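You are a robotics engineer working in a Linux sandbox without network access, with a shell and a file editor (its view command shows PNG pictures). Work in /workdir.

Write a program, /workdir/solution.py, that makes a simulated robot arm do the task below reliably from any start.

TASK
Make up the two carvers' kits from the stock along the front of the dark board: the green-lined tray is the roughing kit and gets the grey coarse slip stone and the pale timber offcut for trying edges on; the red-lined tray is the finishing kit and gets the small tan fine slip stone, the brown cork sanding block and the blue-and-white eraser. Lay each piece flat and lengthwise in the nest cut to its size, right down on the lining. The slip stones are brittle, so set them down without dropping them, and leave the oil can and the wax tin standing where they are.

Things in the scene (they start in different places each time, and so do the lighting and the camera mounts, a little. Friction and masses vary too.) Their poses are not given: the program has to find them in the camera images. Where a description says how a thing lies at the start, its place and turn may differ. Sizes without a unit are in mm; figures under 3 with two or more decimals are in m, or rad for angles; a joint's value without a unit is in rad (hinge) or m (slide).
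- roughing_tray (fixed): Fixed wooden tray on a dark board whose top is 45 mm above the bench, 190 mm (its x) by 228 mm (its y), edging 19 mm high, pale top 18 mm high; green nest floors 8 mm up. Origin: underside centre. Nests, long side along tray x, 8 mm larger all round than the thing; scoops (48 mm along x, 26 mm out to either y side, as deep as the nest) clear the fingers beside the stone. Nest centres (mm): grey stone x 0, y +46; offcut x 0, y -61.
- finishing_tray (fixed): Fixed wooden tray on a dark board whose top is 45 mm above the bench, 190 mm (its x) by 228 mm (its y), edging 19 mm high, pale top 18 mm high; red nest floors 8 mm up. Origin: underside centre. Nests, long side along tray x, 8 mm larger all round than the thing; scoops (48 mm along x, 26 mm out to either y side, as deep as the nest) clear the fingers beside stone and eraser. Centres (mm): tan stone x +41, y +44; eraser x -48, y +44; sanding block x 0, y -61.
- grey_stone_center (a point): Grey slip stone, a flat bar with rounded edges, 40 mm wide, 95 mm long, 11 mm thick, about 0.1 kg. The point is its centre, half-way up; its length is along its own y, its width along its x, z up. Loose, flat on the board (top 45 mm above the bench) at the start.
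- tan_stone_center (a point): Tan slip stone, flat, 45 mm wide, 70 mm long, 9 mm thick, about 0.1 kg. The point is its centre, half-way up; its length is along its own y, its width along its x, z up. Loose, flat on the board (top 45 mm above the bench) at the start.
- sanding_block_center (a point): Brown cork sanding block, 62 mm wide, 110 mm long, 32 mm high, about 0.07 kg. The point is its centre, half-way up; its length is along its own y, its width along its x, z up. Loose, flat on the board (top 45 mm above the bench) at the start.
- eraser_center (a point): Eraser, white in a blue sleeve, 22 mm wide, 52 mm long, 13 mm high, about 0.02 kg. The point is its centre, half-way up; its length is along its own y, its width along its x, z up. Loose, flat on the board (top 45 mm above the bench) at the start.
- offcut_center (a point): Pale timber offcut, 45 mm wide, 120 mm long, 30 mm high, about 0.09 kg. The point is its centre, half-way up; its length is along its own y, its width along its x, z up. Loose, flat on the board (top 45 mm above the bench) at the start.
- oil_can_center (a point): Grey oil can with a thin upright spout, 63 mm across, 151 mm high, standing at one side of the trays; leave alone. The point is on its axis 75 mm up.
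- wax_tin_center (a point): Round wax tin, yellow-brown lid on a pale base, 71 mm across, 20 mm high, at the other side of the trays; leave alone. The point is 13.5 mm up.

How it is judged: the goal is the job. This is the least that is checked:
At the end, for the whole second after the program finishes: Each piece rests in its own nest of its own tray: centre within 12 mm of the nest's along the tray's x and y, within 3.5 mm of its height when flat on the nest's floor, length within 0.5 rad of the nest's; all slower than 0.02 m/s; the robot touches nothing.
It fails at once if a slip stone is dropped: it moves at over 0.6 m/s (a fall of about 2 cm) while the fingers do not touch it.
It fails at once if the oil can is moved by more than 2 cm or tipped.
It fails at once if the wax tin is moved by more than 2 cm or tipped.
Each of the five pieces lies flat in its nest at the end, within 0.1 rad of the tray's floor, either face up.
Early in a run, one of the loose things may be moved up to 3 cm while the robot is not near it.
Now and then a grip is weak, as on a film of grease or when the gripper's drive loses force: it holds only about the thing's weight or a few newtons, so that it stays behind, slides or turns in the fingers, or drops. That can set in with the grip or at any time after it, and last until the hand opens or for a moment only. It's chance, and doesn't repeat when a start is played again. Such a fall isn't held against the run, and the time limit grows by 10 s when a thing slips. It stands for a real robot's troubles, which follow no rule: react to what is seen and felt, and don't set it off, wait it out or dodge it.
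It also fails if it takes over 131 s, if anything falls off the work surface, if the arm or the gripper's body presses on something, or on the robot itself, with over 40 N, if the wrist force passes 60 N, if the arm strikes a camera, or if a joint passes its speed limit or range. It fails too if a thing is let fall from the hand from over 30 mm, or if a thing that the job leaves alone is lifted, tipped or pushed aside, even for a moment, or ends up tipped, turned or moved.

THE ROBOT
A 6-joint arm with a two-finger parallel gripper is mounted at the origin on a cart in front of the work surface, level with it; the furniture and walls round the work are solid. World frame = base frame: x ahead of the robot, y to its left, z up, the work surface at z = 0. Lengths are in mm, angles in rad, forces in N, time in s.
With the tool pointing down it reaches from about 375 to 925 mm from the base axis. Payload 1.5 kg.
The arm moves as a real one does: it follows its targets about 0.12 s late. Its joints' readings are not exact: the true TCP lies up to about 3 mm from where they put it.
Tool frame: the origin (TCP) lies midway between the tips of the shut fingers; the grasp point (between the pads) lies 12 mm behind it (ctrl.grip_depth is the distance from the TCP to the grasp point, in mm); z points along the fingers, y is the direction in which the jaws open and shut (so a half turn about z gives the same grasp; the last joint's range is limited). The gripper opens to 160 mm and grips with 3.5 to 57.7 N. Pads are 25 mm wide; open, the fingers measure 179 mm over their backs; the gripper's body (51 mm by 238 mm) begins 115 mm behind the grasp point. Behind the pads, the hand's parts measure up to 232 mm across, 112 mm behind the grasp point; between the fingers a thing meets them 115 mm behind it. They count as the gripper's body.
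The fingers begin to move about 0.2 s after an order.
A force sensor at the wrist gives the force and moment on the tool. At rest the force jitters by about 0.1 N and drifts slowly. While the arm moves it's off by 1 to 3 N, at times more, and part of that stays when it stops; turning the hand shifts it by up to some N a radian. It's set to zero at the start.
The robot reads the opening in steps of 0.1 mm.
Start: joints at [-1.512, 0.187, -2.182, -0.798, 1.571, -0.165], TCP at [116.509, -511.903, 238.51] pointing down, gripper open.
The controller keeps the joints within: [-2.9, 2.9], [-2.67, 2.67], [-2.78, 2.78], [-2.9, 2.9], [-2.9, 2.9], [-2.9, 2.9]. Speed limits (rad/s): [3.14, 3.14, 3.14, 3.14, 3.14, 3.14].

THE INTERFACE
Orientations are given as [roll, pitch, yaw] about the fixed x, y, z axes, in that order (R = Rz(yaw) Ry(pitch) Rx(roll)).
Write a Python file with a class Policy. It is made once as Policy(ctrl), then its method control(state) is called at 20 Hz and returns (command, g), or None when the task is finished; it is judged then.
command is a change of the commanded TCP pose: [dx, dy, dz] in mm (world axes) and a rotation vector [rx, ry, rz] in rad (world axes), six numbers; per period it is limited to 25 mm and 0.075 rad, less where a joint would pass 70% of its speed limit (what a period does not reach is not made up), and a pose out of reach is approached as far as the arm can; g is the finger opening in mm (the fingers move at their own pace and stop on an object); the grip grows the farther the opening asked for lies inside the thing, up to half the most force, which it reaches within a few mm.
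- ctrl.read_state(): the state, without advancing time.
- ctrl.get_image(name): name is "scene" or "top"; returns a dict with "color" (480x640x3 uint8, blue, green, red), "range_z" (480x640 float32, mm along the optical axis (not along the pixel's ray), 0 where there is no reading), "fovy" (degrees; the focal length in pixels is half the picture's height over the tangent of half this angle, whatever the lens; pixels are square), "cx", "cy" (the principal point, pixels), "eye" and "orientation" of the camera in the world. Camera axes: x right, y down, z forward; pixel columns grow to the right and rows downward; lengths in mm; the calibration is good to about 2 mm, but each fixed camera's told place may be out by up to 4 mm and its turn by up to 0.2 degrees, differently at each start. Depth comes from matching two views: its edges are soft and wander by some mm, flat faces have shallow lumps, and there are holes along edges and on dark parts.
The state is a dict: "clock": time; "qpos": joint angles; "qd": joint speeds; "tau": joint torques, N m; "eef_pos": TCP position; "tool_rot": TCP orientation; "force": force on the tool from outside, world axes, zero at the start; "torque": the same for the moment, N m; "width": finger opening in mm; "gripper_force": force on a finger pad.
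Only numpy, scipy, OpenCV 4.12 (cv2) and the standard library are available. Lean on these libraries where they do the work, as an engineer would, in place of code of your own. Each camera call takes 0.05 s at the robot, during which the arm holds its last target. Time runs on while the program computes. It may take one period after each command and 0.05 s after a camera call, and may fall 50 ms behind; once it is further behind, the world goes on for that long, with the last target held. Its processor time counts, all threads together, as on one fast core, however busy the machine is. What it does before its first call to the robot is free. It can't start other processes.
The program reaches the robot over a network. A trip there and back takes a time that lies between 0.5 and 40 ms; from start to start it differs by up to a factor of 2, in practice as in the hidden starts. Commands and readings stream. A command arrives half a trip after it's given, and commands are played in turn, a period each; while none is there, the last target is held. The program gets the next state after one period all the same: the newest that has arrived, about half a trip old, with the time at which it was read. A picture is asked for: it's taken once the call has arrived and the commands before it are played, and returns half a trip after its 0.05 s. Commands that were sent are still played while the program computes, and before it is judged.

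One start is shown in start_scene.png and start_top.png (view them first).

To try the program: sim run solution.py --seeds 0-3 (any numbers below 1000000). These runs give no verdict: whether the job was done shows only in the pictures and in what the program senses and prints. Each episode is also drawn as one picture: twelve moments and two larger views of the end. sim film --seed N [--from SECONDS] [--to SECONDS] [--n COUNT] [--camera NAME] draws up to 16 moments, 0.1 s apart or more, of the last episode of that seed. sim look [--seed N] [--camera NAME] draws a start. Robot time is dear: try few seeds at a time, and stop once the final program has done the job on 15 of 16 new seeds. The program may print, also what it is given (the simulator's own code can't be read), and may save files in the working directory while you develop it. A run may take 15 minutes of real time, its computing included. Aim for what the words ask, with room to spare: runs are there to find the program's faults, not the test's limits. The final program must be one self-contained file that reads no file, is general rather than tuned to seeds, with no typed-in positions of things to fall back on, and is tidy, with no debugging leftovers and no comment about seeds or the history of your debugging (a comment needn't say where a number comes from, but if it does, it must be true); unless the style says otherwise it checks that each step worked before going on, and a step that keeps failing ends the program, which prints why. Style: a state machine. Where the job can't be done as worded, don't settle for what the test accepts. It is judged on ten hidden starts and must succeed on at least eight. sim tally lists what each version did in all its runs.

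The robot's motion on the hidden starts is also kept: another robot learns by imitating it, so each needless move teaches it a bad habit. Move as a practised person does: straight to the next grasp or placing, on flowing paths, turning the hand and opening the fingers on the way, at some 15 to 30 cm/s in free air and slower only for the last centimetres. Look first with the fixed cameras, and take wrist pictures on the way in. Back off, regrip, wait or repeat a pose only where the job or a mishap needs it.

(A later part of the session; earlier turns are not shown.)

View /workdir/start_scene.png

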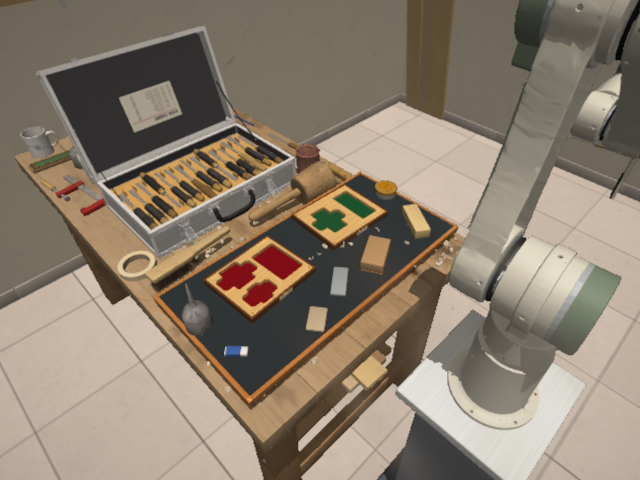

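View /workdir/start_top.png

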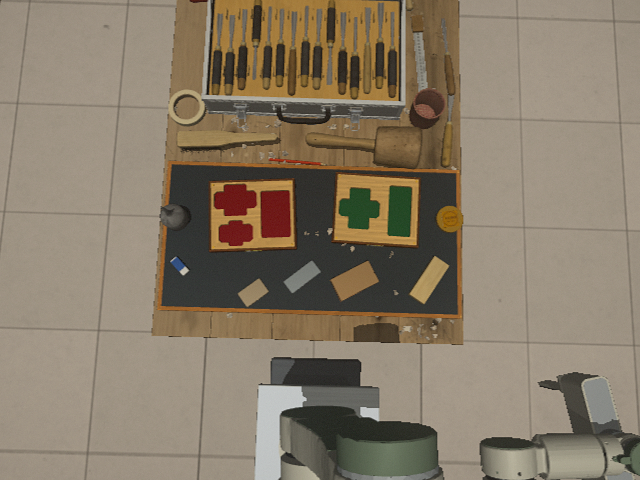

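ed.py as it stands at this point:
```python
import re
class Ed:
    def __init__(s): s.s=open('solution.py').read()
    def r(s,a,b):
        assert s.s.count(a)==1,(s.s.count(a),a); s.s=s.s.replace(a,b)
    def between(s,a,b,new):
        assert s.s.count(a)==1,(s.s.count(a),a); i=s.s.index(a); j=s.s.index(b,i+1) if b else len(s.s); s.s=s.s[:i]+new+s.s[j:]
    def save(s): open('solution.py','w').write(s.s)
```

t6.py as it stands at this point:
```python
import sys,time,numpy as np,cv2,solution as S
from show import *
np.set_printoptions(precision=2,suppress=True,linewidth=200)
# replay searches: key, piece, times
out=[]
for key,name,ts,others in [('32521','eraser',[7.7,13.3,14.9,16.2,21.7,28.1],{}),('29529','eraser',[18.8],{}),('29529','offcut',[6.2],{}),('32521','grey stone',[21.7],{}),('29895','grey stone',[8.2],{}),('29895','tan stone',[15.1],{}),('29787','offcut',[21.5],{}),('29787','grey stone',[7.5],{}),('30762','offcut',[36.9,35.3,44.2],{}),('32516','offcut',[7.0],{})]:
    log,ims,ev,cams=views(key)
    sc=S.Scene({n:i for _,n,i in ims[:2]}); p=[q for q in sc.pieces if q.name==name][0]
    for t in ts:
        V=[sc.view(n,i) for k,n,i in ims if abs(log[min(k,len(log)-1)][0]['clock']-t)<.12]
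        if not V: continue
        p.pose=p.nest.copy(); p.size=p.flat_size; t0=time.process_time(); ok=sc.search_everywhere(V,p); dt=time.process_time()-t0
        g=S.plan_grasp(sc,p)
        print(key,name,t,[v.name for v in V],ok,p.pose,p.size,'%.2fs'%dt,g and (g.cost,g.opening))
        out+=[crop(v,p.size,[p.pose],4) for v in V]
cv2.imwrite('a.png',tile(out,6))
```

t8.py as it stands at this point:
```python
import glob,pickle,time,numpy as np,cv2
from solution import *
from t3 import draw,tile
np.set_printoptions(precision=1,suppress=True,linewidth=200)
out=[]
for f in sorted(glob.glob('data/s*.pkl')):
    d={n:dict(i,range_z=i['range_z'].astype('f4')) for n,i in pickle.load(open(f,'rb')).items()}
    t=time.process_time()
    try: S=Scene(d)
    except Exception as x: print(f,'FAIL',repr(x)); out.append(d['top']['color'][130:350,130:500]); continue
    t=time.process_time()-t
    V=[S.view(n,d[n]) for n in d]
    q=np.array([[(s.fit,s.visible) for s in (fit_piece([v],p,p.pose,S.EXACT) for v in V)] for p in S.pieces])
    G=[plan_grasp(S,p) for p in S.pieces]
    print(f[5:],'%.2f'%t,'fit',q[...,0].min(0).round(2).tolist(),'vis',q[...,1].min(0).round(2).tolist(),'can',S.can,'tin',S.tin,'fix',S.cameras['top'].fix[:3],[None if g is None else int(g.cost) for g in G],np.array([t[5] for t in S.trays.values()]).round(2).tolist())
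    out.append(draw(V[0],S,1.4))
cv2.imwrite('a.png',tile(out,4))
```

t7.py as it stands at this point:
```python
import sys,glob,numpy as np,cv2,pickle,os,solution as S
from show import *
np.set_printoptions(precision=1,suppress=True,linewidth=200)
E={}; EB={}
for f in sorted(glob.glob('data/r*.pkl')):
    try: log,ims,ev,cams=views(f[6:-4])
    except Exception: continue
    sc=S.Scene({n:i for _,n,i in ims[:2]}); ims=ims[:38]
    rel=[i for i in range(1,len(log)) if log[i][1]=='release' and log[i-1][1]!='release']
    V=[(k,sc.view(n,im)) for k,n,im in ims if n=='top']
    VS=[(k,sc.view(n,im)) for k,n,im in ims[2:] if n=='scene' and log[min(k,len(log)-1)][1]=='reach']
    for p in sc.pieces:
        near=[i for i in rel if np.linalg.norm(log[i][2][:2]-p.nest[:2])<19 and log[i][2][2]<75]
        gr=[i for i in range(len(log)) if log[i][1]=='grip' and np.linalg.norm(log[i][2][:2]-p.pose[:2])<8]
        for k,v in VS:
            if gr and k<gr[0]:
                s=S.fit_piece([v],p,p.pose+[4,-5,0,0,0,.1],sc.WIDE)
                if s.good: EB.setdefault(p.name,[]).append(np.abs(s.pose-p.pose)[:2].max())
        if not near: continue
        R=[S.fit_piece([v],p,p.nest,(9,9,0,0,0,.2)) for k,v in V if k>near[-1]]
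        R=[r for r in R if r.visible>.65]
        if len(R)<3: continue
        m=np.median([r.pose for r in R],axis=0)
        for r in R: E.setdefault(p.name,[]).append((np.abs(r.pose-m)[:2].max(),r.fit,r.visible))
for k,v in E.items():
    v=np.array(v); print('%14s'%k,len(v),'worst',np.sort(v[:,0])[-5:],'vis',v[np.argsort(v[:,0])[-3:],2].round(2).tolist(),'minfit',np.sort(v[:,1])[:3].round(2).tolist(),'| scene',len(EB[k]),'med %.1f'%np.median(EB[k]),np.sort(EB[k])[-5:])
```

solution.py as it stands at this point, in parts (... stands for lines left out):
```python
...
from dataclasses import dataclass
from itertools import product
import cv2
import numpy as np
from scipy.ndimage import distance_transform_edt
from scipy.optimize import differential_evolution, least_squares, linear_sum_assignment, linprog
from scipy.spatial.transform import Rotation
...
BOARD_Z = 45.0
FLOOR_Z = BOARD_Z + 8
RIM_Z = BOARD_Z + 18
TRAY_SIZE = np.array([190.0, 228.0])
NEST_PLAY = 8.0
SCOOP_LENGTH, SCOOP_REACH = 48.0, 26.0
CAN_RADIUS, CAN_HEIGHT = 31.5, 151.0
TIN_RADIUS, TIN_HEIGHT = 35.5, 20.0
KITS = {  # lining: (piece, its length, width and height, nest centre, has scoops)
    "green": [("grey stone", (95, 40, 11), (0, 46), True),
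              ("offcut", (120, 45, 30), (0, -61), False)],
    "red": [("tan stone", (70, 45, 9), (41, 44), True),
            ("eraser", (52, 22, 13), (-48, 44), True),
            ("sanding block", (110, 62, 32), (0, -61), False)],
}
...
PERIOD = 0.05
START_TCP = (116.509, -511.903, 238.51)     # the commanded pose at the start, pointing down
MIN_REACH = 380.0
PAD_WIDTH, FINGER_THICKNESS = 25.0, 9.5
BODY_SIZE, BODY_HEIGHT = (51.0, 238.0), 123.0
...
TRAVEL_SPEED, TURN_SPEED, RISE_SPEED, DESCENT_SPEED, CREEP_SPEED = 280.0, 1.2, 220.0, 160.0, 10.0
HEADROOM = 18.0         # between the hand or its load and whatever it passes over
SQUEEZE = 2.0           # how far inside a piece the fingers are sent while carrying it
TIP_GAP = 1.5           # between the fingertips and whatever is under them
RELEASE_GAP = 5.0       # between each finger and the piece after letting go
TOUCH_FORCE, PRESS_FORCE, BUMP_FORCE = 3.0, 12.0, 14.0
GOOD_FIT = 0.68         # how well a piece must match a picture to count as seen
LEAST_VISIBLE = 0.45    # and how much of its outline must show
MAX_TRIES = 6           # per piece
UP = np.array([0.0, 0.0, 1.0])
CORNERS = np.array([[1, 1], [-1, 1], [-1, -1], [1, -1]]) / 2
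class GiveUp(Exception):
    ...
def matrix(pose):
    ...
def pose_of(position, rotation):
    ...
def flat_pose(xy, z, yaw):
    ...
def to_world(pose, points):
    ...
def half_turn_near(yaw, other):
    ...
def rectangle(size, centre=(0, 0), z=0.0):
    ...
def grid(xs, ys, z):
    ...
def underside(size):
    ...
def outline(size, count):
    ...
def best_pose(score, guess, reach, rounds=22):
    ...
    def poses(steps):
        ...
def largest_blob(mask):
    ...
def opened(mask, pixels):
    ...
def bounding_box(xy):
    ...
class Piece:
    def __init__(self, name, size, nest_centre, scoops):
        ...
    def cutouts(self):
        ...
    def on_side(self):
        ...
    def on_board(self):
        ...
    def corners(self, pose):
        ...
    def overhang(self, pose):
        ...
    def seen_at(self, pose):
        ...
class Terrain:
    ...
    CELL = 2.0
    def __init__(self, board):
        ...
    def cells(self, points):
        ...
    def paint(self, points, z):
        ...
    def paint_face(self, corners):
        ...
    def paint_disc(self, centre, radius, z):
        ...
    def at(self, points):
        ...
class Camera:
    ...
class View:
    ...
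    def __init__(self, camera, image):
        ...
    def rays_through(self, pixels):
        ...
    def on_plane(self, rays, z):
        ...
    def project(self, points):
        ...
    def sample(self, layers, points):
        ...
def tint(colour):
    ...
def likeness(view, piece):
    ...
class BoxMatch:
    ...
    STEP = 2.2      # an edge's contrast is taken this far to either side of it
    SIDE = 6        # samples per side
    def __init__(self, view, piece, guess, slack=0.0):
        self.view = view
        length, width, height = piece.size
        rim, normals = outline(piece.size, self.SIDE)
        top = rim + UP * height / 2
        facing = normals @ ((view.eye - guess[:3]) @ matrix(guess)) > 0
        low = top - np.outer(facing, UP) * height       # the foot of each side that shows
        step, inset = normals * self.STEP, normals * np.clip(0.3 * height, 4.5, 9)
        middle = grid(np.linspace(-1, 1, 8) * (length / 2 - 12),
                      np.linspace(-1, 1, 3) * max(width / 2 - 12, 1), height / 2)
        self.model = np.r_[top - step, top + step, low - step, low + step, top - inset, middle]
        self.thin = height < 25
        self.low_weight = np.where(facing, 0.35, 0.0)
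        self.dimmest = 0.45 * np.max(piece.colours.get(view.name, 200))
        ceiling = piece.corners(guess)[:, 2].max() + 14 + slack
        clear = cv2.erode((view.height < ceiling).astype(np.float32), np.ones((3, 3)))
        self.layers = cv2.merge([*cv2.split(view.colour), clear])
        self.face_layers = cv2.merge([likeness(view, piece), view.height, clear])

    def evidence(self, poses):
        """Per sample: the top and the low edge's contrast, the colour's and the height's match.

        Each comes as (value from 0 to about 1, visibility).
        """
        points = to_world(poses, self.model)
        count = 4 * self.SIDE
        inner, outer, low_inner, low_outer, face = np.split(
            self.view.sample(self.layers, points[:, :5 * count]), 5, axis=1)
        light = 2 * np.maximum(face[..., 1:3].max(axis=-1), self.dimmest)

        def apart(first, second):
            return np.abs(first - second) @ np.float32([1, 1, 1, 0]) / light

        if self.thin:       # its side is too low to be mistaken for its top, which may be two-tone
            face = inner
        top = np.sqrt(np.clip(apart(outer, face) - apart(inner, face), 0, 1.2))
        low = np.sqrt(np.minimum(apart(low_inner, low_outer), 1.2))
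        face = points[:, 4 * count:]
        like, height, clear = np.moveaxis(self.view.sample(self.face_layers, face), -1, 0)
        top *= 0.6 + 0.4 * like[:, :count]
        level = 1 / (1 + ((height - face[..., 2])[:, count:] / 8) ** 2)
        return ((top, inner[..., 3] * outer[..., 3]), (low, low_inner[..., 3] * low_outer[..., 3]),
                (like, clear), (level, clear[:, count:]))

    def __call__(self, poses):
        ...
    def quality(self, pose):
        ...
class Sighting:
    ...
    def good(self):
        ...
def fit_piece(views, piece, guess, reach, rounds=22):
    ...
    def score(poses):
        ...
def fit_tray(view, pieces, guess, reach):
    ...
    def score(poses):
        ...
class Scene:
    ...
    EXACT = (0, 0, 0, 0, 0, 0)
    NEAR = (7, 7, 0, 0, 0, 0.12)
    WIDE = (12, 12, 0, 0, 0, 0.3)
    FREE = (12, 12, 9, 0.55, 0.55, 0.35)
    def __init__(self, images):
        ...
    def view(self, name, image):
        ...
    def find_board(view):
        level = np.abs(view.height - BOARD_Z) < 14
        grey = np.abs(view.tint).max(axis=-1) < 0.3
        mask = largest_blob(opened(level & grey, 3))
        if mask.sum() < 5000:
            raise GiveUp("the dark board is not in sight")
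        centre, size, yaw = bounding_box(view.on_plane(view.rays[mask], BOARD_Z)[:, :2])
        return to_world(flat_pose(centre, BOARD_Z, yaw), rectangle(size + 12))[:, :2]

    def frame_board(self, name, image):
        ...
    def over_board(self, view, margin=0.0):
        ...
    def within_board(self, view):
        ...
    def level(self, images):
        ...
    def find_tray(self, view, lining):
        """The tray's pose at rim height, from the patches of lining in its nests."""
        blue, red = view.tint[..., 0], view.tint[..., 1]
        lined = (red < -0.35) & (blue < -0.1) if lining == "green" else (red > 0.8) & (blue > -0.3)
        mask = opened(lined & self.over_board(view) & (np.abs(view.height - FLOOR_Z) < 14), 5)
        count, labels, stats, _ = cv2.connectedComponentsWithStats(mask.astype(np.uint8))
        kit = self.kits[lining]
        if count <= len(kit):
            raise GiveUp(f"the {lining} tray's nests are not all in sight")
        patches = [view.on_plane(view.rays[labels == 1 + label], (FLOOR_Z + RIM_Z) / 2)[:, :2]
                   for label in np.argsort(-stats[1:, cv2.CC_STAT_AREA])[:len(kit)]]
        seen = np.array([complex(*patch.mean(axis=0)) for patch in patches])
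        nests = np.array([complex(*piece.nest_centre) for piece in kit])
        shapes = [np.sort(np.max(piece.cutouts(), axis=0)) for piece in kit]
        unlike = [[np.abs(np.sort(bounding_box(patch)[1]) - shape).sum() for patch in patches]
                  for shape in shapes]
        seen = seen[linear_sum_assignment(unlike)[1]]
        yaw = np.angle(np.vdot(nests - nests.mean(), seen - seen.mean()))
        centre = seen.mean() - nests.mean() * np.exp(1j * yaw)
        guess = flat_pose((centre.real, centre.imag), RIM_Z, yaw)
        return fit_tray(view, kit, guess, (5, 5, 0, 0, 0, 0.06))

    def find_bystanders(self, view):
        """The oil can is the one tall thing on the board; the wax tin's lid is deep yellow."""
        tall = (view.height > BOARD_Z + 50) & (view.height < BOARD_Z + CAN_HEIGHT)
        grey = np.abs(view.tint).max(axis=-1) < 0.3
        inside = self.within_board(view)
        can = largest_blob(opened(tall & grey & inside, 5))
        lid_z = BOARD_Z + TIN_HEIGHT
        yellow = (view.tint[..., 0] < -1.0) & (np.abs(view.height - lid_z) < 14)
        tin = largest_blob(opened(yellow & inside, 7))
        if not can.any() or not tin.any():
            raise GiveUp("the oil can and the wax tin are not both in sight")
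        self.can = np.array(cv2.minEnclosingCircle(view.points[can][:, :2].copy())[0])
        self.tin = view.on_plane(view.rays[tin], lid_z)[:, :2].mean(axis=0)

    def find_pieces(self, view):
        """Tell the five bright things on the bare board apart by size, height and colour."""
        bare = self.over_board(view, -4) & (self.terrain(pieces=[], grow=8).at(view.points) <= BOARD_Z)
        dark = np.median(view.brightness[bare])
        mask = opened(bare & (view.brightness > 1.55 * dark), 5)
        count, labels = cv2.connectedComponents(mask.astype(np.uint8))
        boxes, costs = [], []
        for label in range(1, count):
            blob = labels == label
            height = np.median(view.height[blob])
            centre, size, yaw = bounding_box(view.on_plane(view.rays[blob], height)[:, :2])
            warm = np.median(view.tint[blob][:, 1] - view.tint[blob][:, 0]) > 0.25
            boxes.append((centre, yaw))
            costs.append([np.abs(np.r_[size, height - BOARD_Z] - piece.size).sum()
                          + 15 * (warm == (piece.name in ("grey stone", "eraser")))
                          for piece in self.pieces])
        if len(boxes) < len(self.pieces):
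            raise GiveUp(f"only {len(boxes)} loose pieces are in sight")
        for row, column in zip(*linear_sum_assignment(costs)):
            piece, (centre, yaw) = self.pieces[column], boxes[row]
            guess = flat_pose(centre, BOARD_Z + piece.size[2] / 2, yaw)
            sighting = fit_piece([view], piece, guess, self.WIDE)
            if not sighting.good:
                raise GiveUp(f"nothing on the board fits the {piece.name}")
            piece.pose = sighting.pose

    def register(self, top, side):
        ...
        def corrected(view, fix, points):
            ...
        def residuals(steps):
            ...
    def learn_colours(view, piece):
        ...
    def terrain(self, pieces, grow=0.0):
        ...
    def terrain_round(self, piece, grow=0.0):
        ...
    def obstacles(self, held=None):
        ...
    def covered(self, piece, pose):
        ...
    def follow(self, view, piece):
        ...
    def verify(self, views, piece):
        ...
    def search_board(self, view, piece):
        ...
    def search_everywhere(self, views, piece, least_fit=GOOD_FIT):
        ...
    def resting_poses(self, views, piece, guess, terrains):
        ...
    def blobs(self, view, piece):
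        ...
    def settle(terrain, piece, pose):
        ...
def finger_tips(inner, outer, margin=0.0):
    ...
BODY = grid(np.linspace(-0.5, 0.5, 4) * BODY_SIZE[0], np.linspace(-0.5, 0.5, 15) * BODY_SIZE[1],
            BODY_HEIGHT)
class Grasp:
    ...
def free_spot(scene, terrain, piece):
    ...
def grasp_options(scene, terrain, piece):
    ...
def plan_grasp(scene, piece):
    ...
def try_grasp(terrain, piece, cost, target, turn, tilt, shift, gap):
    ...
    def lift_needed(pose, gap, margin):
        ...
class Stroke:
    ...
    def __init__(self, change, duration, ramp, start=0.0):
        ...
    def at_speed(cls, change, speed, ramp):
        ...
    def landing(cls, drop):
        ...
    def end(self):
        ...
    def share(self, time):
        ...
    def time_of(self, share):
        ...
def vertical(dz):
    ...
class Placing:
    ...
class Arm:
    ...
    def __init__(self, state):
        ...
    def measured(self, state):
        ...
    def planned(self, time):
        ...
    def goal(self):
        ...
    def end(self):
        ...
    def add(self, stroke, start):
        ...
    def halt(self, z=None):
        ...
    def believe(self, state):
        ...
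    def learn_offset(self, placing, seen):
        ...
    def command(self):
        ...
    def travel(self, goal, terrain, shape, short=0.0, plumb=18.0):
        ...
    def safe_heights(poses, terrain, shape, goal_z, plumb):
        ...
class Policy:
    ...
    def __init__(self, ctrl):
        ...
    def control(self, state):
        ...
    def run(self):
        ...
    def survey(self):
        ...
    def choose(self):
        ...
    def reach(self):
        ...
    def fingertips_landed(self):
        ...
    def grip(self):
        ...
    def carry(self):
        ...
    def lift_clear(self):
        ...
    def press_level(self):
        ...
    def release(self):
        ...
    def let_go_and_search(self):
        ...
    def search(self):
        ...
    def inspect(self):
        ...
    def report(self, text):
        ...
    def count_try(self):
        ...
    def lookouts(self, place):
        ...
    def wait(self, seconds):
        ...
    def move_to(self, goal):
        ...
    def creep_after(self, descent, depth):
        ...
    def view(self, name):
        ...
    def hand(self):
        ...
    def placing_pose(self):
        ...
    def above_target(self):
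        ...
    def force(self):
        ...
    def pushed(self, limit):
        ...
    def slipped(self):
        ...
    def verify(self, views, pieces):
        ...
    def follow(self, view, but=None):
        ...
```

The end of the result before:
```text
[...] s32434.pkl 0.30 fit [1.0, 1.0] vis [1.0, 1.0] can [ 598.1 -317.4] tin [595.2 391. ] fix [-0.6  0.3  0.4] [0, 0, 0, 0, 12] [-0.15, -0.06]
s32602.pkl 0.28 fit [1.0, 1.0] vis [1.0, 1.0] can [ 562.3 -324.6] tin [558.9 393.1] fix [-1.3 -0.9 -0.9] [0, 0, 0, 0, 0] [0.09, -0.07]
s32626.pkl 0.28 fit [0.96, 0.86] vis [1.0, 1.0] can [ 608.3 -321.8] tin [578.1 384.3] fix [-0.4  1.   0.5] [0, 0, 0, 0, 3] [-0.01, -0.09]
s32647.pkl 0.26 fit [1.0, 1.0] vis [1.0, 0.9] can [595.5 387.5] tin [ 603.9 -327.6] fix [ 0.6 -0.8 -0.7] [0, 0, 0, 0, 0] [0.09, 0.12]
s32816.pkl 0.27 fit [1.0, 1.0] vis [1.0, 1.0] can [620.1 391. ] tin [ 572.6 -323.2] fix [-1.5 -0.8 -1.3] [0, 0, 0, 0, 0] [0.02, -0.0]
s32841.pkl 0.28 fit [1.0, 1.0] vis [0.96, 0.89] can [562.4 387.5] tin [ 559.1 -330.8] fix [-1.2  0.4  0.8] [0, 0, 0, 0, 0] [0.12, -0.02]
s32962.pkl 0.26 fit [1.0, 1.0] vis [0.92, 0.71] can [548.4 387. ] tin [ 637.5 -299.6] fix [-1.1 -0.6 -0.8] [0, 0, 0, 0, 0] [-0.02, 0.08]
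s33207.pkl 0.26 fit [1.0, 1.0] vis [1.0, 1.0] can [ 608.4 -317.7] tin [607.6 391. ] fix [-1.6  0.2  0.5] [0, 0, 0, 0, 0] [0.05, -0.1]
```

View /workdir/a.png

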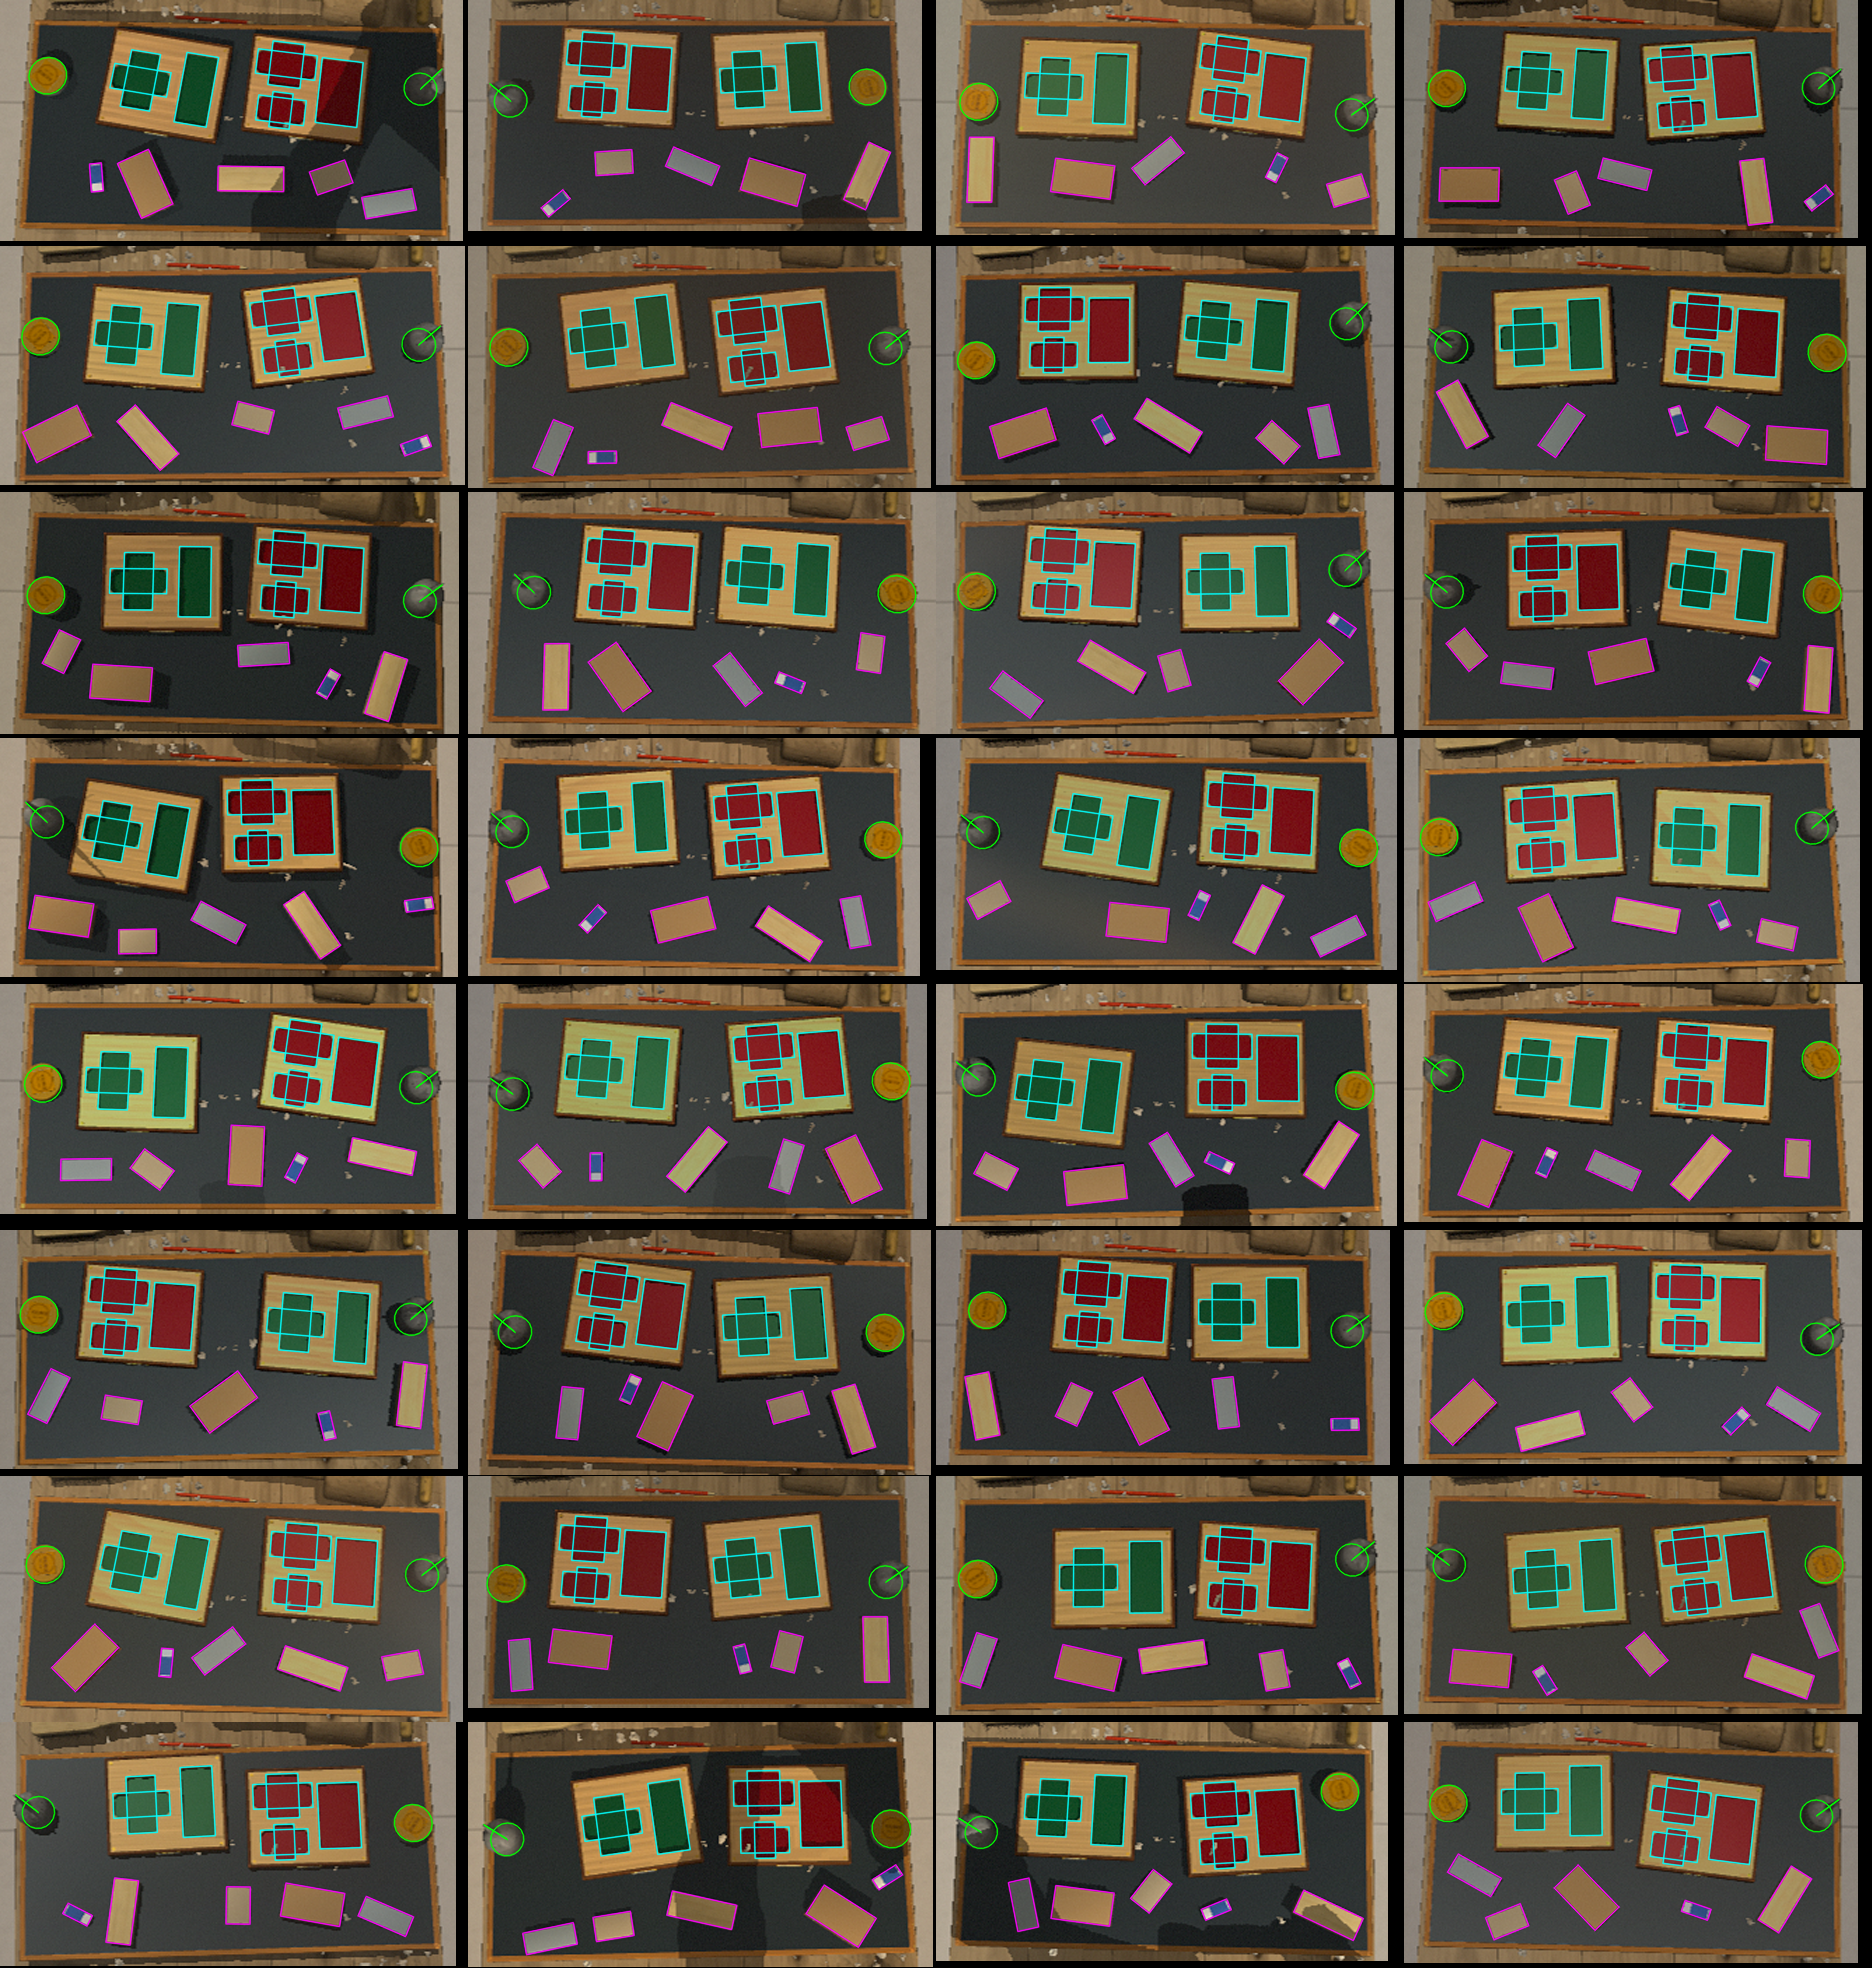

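```bash
cd /workdir; cat > t9.py <<'E'
import glob,pickle,numpy as np,types,sys
src=open('solution.py').read()
D=[{n:dict(i,range_z=i['range_z'].astype('f4')) for n,i in pickle.load(open(f,'rb')).items()} for f in sorted(glob.glob('data/s*.pkl'))]
def run(a,b):
    m=types.ModuleType('m'); sys.modules['m']=m; assert a in src; exec(src.replace(a,b),m.__dict__); R=[]
    for d in D:
        try: S=m.Scene(d); R.append(np.r_[np.ravel([p.pose[:2] for p in S.pieces]),S.can,S.tin,np.ravel([p.nest[:2] for p in S.pieces])])
        except m.GiveUp as x: R.append(np.full(24,np.nan))
    return np.array(R)
B=run('1.55 *','1.55 *')
for a,b in [('1.55 *','1.2 *'),('1.55 *','1.35 *'),('1.55 *','1.8 *'),('1.55 *','2.1 *'),('red < -0.35','red < -0.45'),('red > 0.8','red > 0.95'),('red > 0.8','red > 0.6'),('< -1.0)','< -1.25)'),('< -1.0)','< -0.8)'),('axis=-1) < 0.3','axis=-1) < 0.2')]:
    R=run(a,b); e=np.abs(R-B).max(1); print(b,'fail',np.flatnonzero(np.isnan(e)),'diff',[(int(i),int(e[i])) for i in np.flatnonzero(e>2)])
E
python3 t9.py; cat > t10.py <<'E'
exec(open('t7.py').read().replace("                if s.good:","                if s.good and np.abs(s.pose-p.pose)[:2].max()>3.5: O+=[crop(v,p.size,[s.pose,p.pose],8,18)]\n                if s.good:").replace("E={};","O=[];E={};").replace("        for r in R: E","        for k,v in V:\n            r=S.fit_piece([v],p,p.nest,(9,9,0,0,0,.2))\n            if k>near[-1] and r.visible>.75 and np.abs(r.pose-m)[:2].max()>3: O+=[crop(v,p.size,[r.pose,m],8,18)]; print(r,S.fit_piece([v],p,m,sc.EXACT))\n        for r in R: E"))
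cv2.imwrite('a.png',tile(O,4))
E
python3 t10.py
```

View /workdir/a.png

```text
1.2 * fail [] diff [(22, 3)]
1.35 * fail [] diff []
1.8 * fail [30] diff [(22, 3)]
2.1 * fail [ 2  5  9 10 15 20 24 27 28 30 31] diff []
red < -0.45 fail [2] diff [(5, 38)]
red > 0.95 fail [10 24] diff []
red > 0.6 fail [] diff []
< -1.25) fail [] diff [(0, 2), (2, 2), (5, 3), (6, 2), (7, 3), (9, 3), (10, 3), (12, 2), (16, 2), (18, 3), (22, 2), (23, 3), (24, 2), (27, 4), (29, 2), (30, 3)]
< -0.8) fail [] diff [(9, 2), (10, 3), (12, 3), (15, 2), (16, 3), (18, 2), (22, 2), (25, 4), (27, 4), (28, 2), (30, 3)]
axis=-1) < 0.2 fail [] diff [(22, 3)]
Sighting(pose=array([536.6, -50.8,  59.5,   0. ,   0. ,   0. ]), visible=np.float32(1.000001), fit=np.float32(0.9748279), score=np.float64(1.4323200446934639)) Sighting(pose=array([541.7, -51.2,  59.5,   0. ,   0. ,   0. ]), visible=np.float32(1.000001), fit=np.float32(0.968624), score=np.float64(1.3857781384258727))
    grey stone 30 worst [0.2 0.2 0.2 0.2 0.4] vis [1.0, 1.0, 0.83] minfit [1.0, 1.0, 1.0] | scene 29 med 1.2 [1.7 1.7 1.9 2.4 3.9]
        offcut 30 worst [0.2 0.2 0.2 0.6 0.6] vis [1.0, 1.0, 1.0] minfit [1.0, 1.0, 1.0] | scene 49 med 0.5 [1.  1.1 1.4 1.6 1.6]
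        eraser 41 worst [0.2 0.2 0.3 0.5 5.1] vis [1.0, 0.66, 1.0] minfit [0.8, 0.83, 0.83] | scene 41 med 0.6 [1.2 1.7 2.1 2.3 7. ]
 sanding block 30 worst [0.1 0.1 0.2 0.3 0.4] vis [1.0, 1.0, 1.0] minfit [0.92, 0.96, 0.96] | scene 33 med 0.8 [1.6 1.6 1.7 2.1 2.2]
     tan stone 26 worst [0.1 0.2 0.2 0.2 0.9] vis [1.0, 1.0, 0.75] minfit [1.0, 1.0, 1.0] | scene 55 med 0.9 [2.  2.  2.  2.3 2.7]
```

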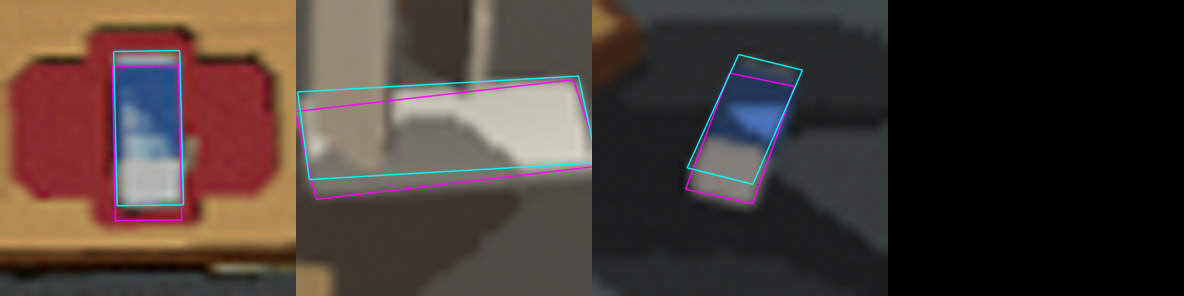

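```bash
cd /workdir; python3 - <<'E'
from ed import Ed
e=Ed()
e.r("1.55 * dark","1.4 * dark"); e.r("(red < -0.35) & (blue < -0.1)","(red < -0.25) & (blue < -0.1)"); e.r("red > 0.8)","red > 0.65)")
e.r("np.clip(0.3 * height, 4.5, 9)","(3.2 if self.thin else 9)")
e.r("        self.thin = height < 25\n","")
e.r("        rim, normals = outline(piece.size, self.SIDE)\n","        self.thin = height < 25\n        rim, normals = outline(piece.size, self.SIDE)\n")
e.r("top *= 0.6 + 0.4 *","top *= 0.5 + 0.5 *")
e.save()
s=open('t9.py').read()
import re
s=s.replace("B=run('1.55 *','1.55 *')","B=run('1.4 *','1.4 *');print(np.isnan(B).any())")
s=re.sub(r"for a,b in \[.*\]:","for a,b in [('red < -0.25','red < -0.15'),('red < -0.25','red < -0.35'),('red > 0.65','red > 0.5'),('red > 0.65','red > 0.8'),('blue < -0.1','blue < -0.2'),('blue < -0.1','blue < -0.0'),('blue > -0.3','blue > -0.15'),('blue > -0.3','blue > -0.45')]:",s)
open('t9.py','w').write(s)
E
python3 t9.py; python3 t7.py; python3 t6.py | cut -c1-130
```

```text
False
red < -0.15 fail [] diff [(22, 3)]
red < -0.35 fail [] diff [(22, 3)]
red > 0.5 fail [] diff []
red > 0.8 fail [] diff []
blue < -0.2 fail [] diff []
blue < -0.0 fail [] diff []
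blue > -0.15 fail [] diff [(1, 154), (2, 115), (5, 124), (24, 63), (27, 145)]
blue > -0.45 fail [] diff []
    grey stone 30 worst [0.2 0.2 0.2 0.2 0.4] vis [1.0, 1.0, 0.83] minfit [1.0, 1.0, 1.0] | scene 29 med 1.2 [1.8 1.9 2.  2.2 3.8]
        offcut 30 worst [0.2 0.2 0.2 0.5 0.6] vis [1.0, 1.0, 1.0] minfit [1.0, 1.0, 1.0] | scene 49 med 0.6 [1.1 1.1 1.3 1.3 1.9]
        eraser 40 worst [0.2 0.2 0.3 0.4 0.9] vis [1.0, 1.0, 1.0] minfit [0.71, 0.71, 0.71] | scene 41 med 0.6 [1.3 1.4 1.5 1.6 2.1]
 sanding block 30 worst [0.1 0.1 0.2 0.4 5.1] vis [1.0, 1.0, 1.0] minfit [0.96, 0.96, 0.96] | scene 33 med 0.9 [1.6 1.7 1.8 1.9 2.2]
     tan stone 26 worst [0.2 0.2 0.2 0.3 0.4] vis [1.0, 1.0, 0.75] minfit [1.0, 1.0, 1.0] | scene 55 med 0.9 [1.9 1.9 1.9 2.1 2.5]
32521 eraser 7.7 ['top', 'scene'] True [ 492.3  -149.7    62.37   -0.36   -0.35    0.95] [52. 22. 13.] 0.29s (np.float64(15.712034
32521 eraser 13.3 ['top', 'scene'] True [ 479.58 -135.56   51.5     0.      0.      0.82] [52. 22. 13.] 0.20s None
32521 eraser 14.9 ['top', 'scene'] True [ 479.13 -135.18   51.5     0.      0.      0.84] [52. 22. 13.] 0.24s None
32521 eraser 16.2 ['top', 'scene'] True [ 478.55 -135.2    51.5     0.      0.      0.81] [52. 22. 13.] 0.19s None
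32521 eraser 21.7 ['top', 'scene'] True [ 479.3  -135.4    51.5     0.      0.      0.84] [52. 22. 13.] 0.21s None
32521 eraser 28.1 ['top', 'scene'] True [ 479.73 -135.62   51.5     0.      0.      0.82] [52. 22. 13.] 0.20s None
29529 eraser 18.8 ['top'] True [578.44 227.79  64.58   0.02  -0.23  -0.11] [52. 22. 13.] 0.20s (np.float64(6.436609020808483), np.
29529 offcut 6.2 ['top', 'scene'] True [ 470.45 -230.48   73.23    0.11   -0.2    -0.25] [120.  45.  30.] 0.20s (0.0, np.float64(7
32521 grey stone 21.7 ['top', 'scene'] True [597.08 214.12  66.36   0.14   0.12   0.08] [95. 40. 11.] 0.21s (np.float64(9.14339389
29895 grey stone 8.2 ['top', 'scene'] True [ 501.17 -150.5    65.58    0.06   -0.31   -0.13] [95. 40. 11.] 0.11s (np.float64(1.514
29895 tan stone 15.1 ['top'] True [663.18 190.12  62.6   -0.26   0.    -0.17] [70. 45.  9.] 0.19s (np.float64(119.31203499531547),
29787 offcut 21.5 ['top', 'scene'] True [533.65 -41.49  78.5    0.     0.    -0.61] [120.  45.  30.] 0.16s (0.0, np.float64(71.0))
29787 grey stone 7.5 ['top', 'scene'] True [ 566.   -133.08   69.      0.      0.      0.23] [95. 40. 11.] 0.07s (0.0, np.float64(
30762 offcut 36.9 ['top', 'scene'] True [405.28 337.17  67.5    0.     0.     1.53] [120.  30.  45.] 0.29s (np.float64(154.4264068
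30762 offcut 35.3 ['scene'] True [405.04 337.17  67.5    0.     0.     1.55] [120.  30.  45.] 0.30s (np.float64(154.42640687119302
30762 offcut 44.2 ['scene'] True [427.03 322.14  60.     0.     0.     1.53] [120.  45.  30.] 0.12s (0.0, np.float64(71.0))
32516 offcut 7.0 ['top', 'scene'] True [587.43 136.98  78.5    0.     0.     0.04] [120.  45.  30.] 0.65s (0.0, np.float64(71.0))
```

```bash
cd /workdir; python3 - <<'E'
from ed import Ed
e=Ed()
e.r("(blue > -0.3)","(blue > -0.45)")
e.r("(like, clear), (level, clear[:, count:]))","(like, clear), (level, clear[:, count:]))")
e.r('''        fits = [np.average(value, weights=seen + 1e-6) / 0.85 for value, seen in face]
''','''        middle = np.s_[:, -self.MIDDLE[0] * self.MIDDLE[1]:]
        fits = [np.average(value[middle], weights=seen[middle] + 1e-6) / 0.85 for value, seen in face]
''')
e.r("    SIDE = 6        # samples per side\n","    SIDE = 6        # samples per side\n    MIDDLE = (8, 3)  # samples along and across the top face\n")
e.r('''np.linspace(-1, 1, 8) * (length / 2 - 12),
                      np.linspace(-1, 1, 3) *''','''np.linspace(-1, 1, self.MIDDLE[0]) * (length / 2 - 12),
                      np.linspace(-1, 1, self.MIDDLE[1]) *''')
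e.r("        popsize=18",'        strategy="randtobest1bin", popsize=18')
e.save()
E
python3 t7.py; python3 t6.py | cut -c1-110; python3 t8.py | cut -c1-50 | sort -k2 | tail -32
```

```text
    grey stone 30 worst [0.1 0.2 0.3 0.3 0.5] vis [1.0, 1.0, 0.83] minfit [1.0, 1.0, 1.0] | scene 29 med 1.3 [1.9 2.  2.1 2.6 3.8]
        offcut 30 worst [0.1 0.2 0.3 0.4 0.5] vis [1.0, 1.0, 1.0] minfit [1.0, 1.0, 1.0] | scene 49 med 0.5 [1.  1.  1.1 1.4 1.6]
        eraser 40 worst [0.2 0.2 0.3 0.3 0.4] vis [1.0, 1.0, 1.0] minfit [0.71, 0.71, 0.71] | scene 41 med 0.5 [1.2 1.4 1.9 2.  7. ]
 sanding block 30 worst [0.1 0.2 0.2 0.2 0.4] vis [1.0, 1.0, 1.0] minfit [0.96, 0.96, 0.96] | scene 33 med 0.8 [1.8 1.8 1.8 1.8 1.9]
     tan stone 26 worst [0.1 0.1 0.1 0.2 0.3] vis [1.0, 1.0, 0.75] minfit [1.0, 1.0, 1.0] | scene 55 med 0.8 [1.9 1.9 2.  2.3 2.6]
32521 eraser 7.7 ['top', 'scene'] True [ 492.12 -149.84   61.65   -0.36   -0.32    0.95] [52. 22. 13.] 0.31s (
32521 eraser 13.3 ['top', 'scene'] True [ 479.08 -135.63   51.5     0.      0.      0.82] [52. 22. 13.] 0.25s 
32521 eraser 14.9 ['top', 'scene'] True [ 478.03 -134.13   51.5     0.      0.      0.77] [52. 22. 13.] 0.26s 
32521 eraser 16.2 ['top', 'scene'] True [ 478.22 -135.22   51.5     0.      0.      0.81] [52. 22. 13.] 0.22s 
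32521 eraser 21.7 ['top', 'scene'] True [ 479.2  -135.32   51.5     0.      0.      0.83] [52. 22. 13.] 0.25s 
32521 eraser 28.1 ['top', 'scene'] True [ 479.44 -135.35   51.5     0.      0.      0.82] [52. 22. 13.] 0.26s 
29529 eraser 18.8 ['top'] True [578.5  227.81  64.58   0.02  -0.23  -0.11] [52. 22. 13.] 0.23s (np.float64(7.1
29529 offcut 6.2 ['top', 'scene'] True [ 470.61 -230.63   73.23    0.11   -0.2    -0.24] [120.  45.  30.] 0.31
32521 grey stone 21.7 ['top', 'scene'] True [596.87 213.97  66.36   0.14   0.12   0.08] [95. 40. 11.] 0.25s (n
29895 grey stone 8.2 ['top', 'scene'] True [ 501.3  -150.27   65.58    0.07   -0.31   -0.12] [95. 40. 11.] 0.1
29895 tan stone 15.1 ['top'] True [663.42 190.01  62.59  -0.26   0.    -0.17] [70. 45.  9.] 0.25s (np.float64(
29787 offcut 21.5 ['top', 'scene'] True [533.89 -41.94  78.5    0.     0.    -0.6 ] [120.  45.  30.] 0.22s (0.
29787 grey stone 7.5 ['top', 'scene'] True [ 566.13 -133.18   69.      0.      0.      0.24] [95. 40. 11.] 0.2
30762 offcut 36.9 ['top', 'scene'] True [405.28 337.15  67.5    0.     0.     1.53] [120.  30.  45.] 0.37s (np
30762 offcut 35.3 ['scene'] True [405.19 337.3   67.5    0.     0.     1.55] [120.  30.  45.] 0.41s (np.float6
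30762 offcut 44.2 ['scene'] True [427.1  322.11  60.     0.     0.     1.53] [120.  45.  30.] 0.16s (0.0, np.f
32516 offcut 7.0 ['top', 'scene'] True [587.31 137.1   78.5   -0.    -0.     0.04] [120.  45.  30.] 0.86s (0.0
s30786.pkl 0.28 fit [1.0, 1.0] vis [1.0, 1.0] can 
s29989.pkl 0.30 fit [1.0, 0.92] vis [1.0, 1.0] can
s30345.pkl 0.30 fit [1.0, 0.97] vis [1.0, 0.7] can
s30929.pkl 0.31 fit [1.0, 1.0] vis [1.0, 1.0] can 
s31771.pkl 0.31 fit [1.0, 1.0] vis [1.0, 1.0] can 
s32602.pkl 0.31 fit [1.0, 1.0] vis [1.0, 1.0] can 
s33207.pkl 0.31 fit [1.0, 1.0] vis [1.0, 1.0] can 
s32626.pkl 0.32 fit [1.0, 0.87] vis [1.0, 1.0] can
s31314.pkl 0.32 fit [1.0, 0.97] vis [1.0, 0.8] can
s30212.pkl 0.32 fit [1.0, 1.0] vis [1.0, 0.87] can
s32647.pkl 0.32 fit [1.0, 1.0] vis [1.0, 0.89] can
s30030.pkl 0.32 fit [1.0, 1.0] vis [1.0, 0.95] can
s30197.pkl 0.32 fit [1.0, 1.0] vis [1.0, 1.0] can 
s30856.pkl 0.32 fit [1.0, 1.0] vis [1.0, 1.0] can 
s32066.pkl 0.32 fit [1.0, 1.0] vis [1.0, 1.0] can 
s30404.pkl 0.33 fit [0.96, 1.0] vis [1.0, 1.0] can
s31028.pkl 0.33 fit [1.0, 0.96] vis [1.0, 1.0] can
s32962.pkl 0.33 fit [1.0, 1.0] vis [0.92, 0.71] ca
s31500.pkl 0.33 fit [1.0, 1.0] vis [1.0, 1.0] can 
s32816.pkl 0.33 fit [1.0, 1.0] vis [1.0, 1.0] can 
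s30393.pkl 0.34 fit [1.0, 0.7] vis [0.86, 0.67] ca
s29395.pkl 0.34 fit [1.0, 1.0] vis [1.0, 0.87] can
s31039.pkl 0.34 fit [1.0, 1.0] vis [1.0, 0.92] can
s29892.pkl 0.34 fit [1.0, 1.0] vis [1.0, 1.0] can 
s32434.pkl 0.34 fit [1.0, 1.0] vis [1.0, 1.0] can 
s30103.pkl 0.35 fit [1.0, 1.0] vis [0.95, 1.0] can
s32841.pkl 0.35 fit [1.0, 1.0] vis [0.96, 0.89] ca
s29007.pkl 0.35 fit [1.0, 1.0] vis [1.0, 0.8] can 
s29133.pkl 0.35 fit [1.0, 1.0] vis [1.0, 0.93] can
s31168.pkl 0.35 fit [1.0, 1.0] vis [1.0, 1.0] can 
s29854.pkl 0.37 fit [1.0, 1.0] vis [1.0, 1.0] can 
s28946.pkl 0.38 fit [1.0, 1.0] vis [1.0, 1.0] can
```

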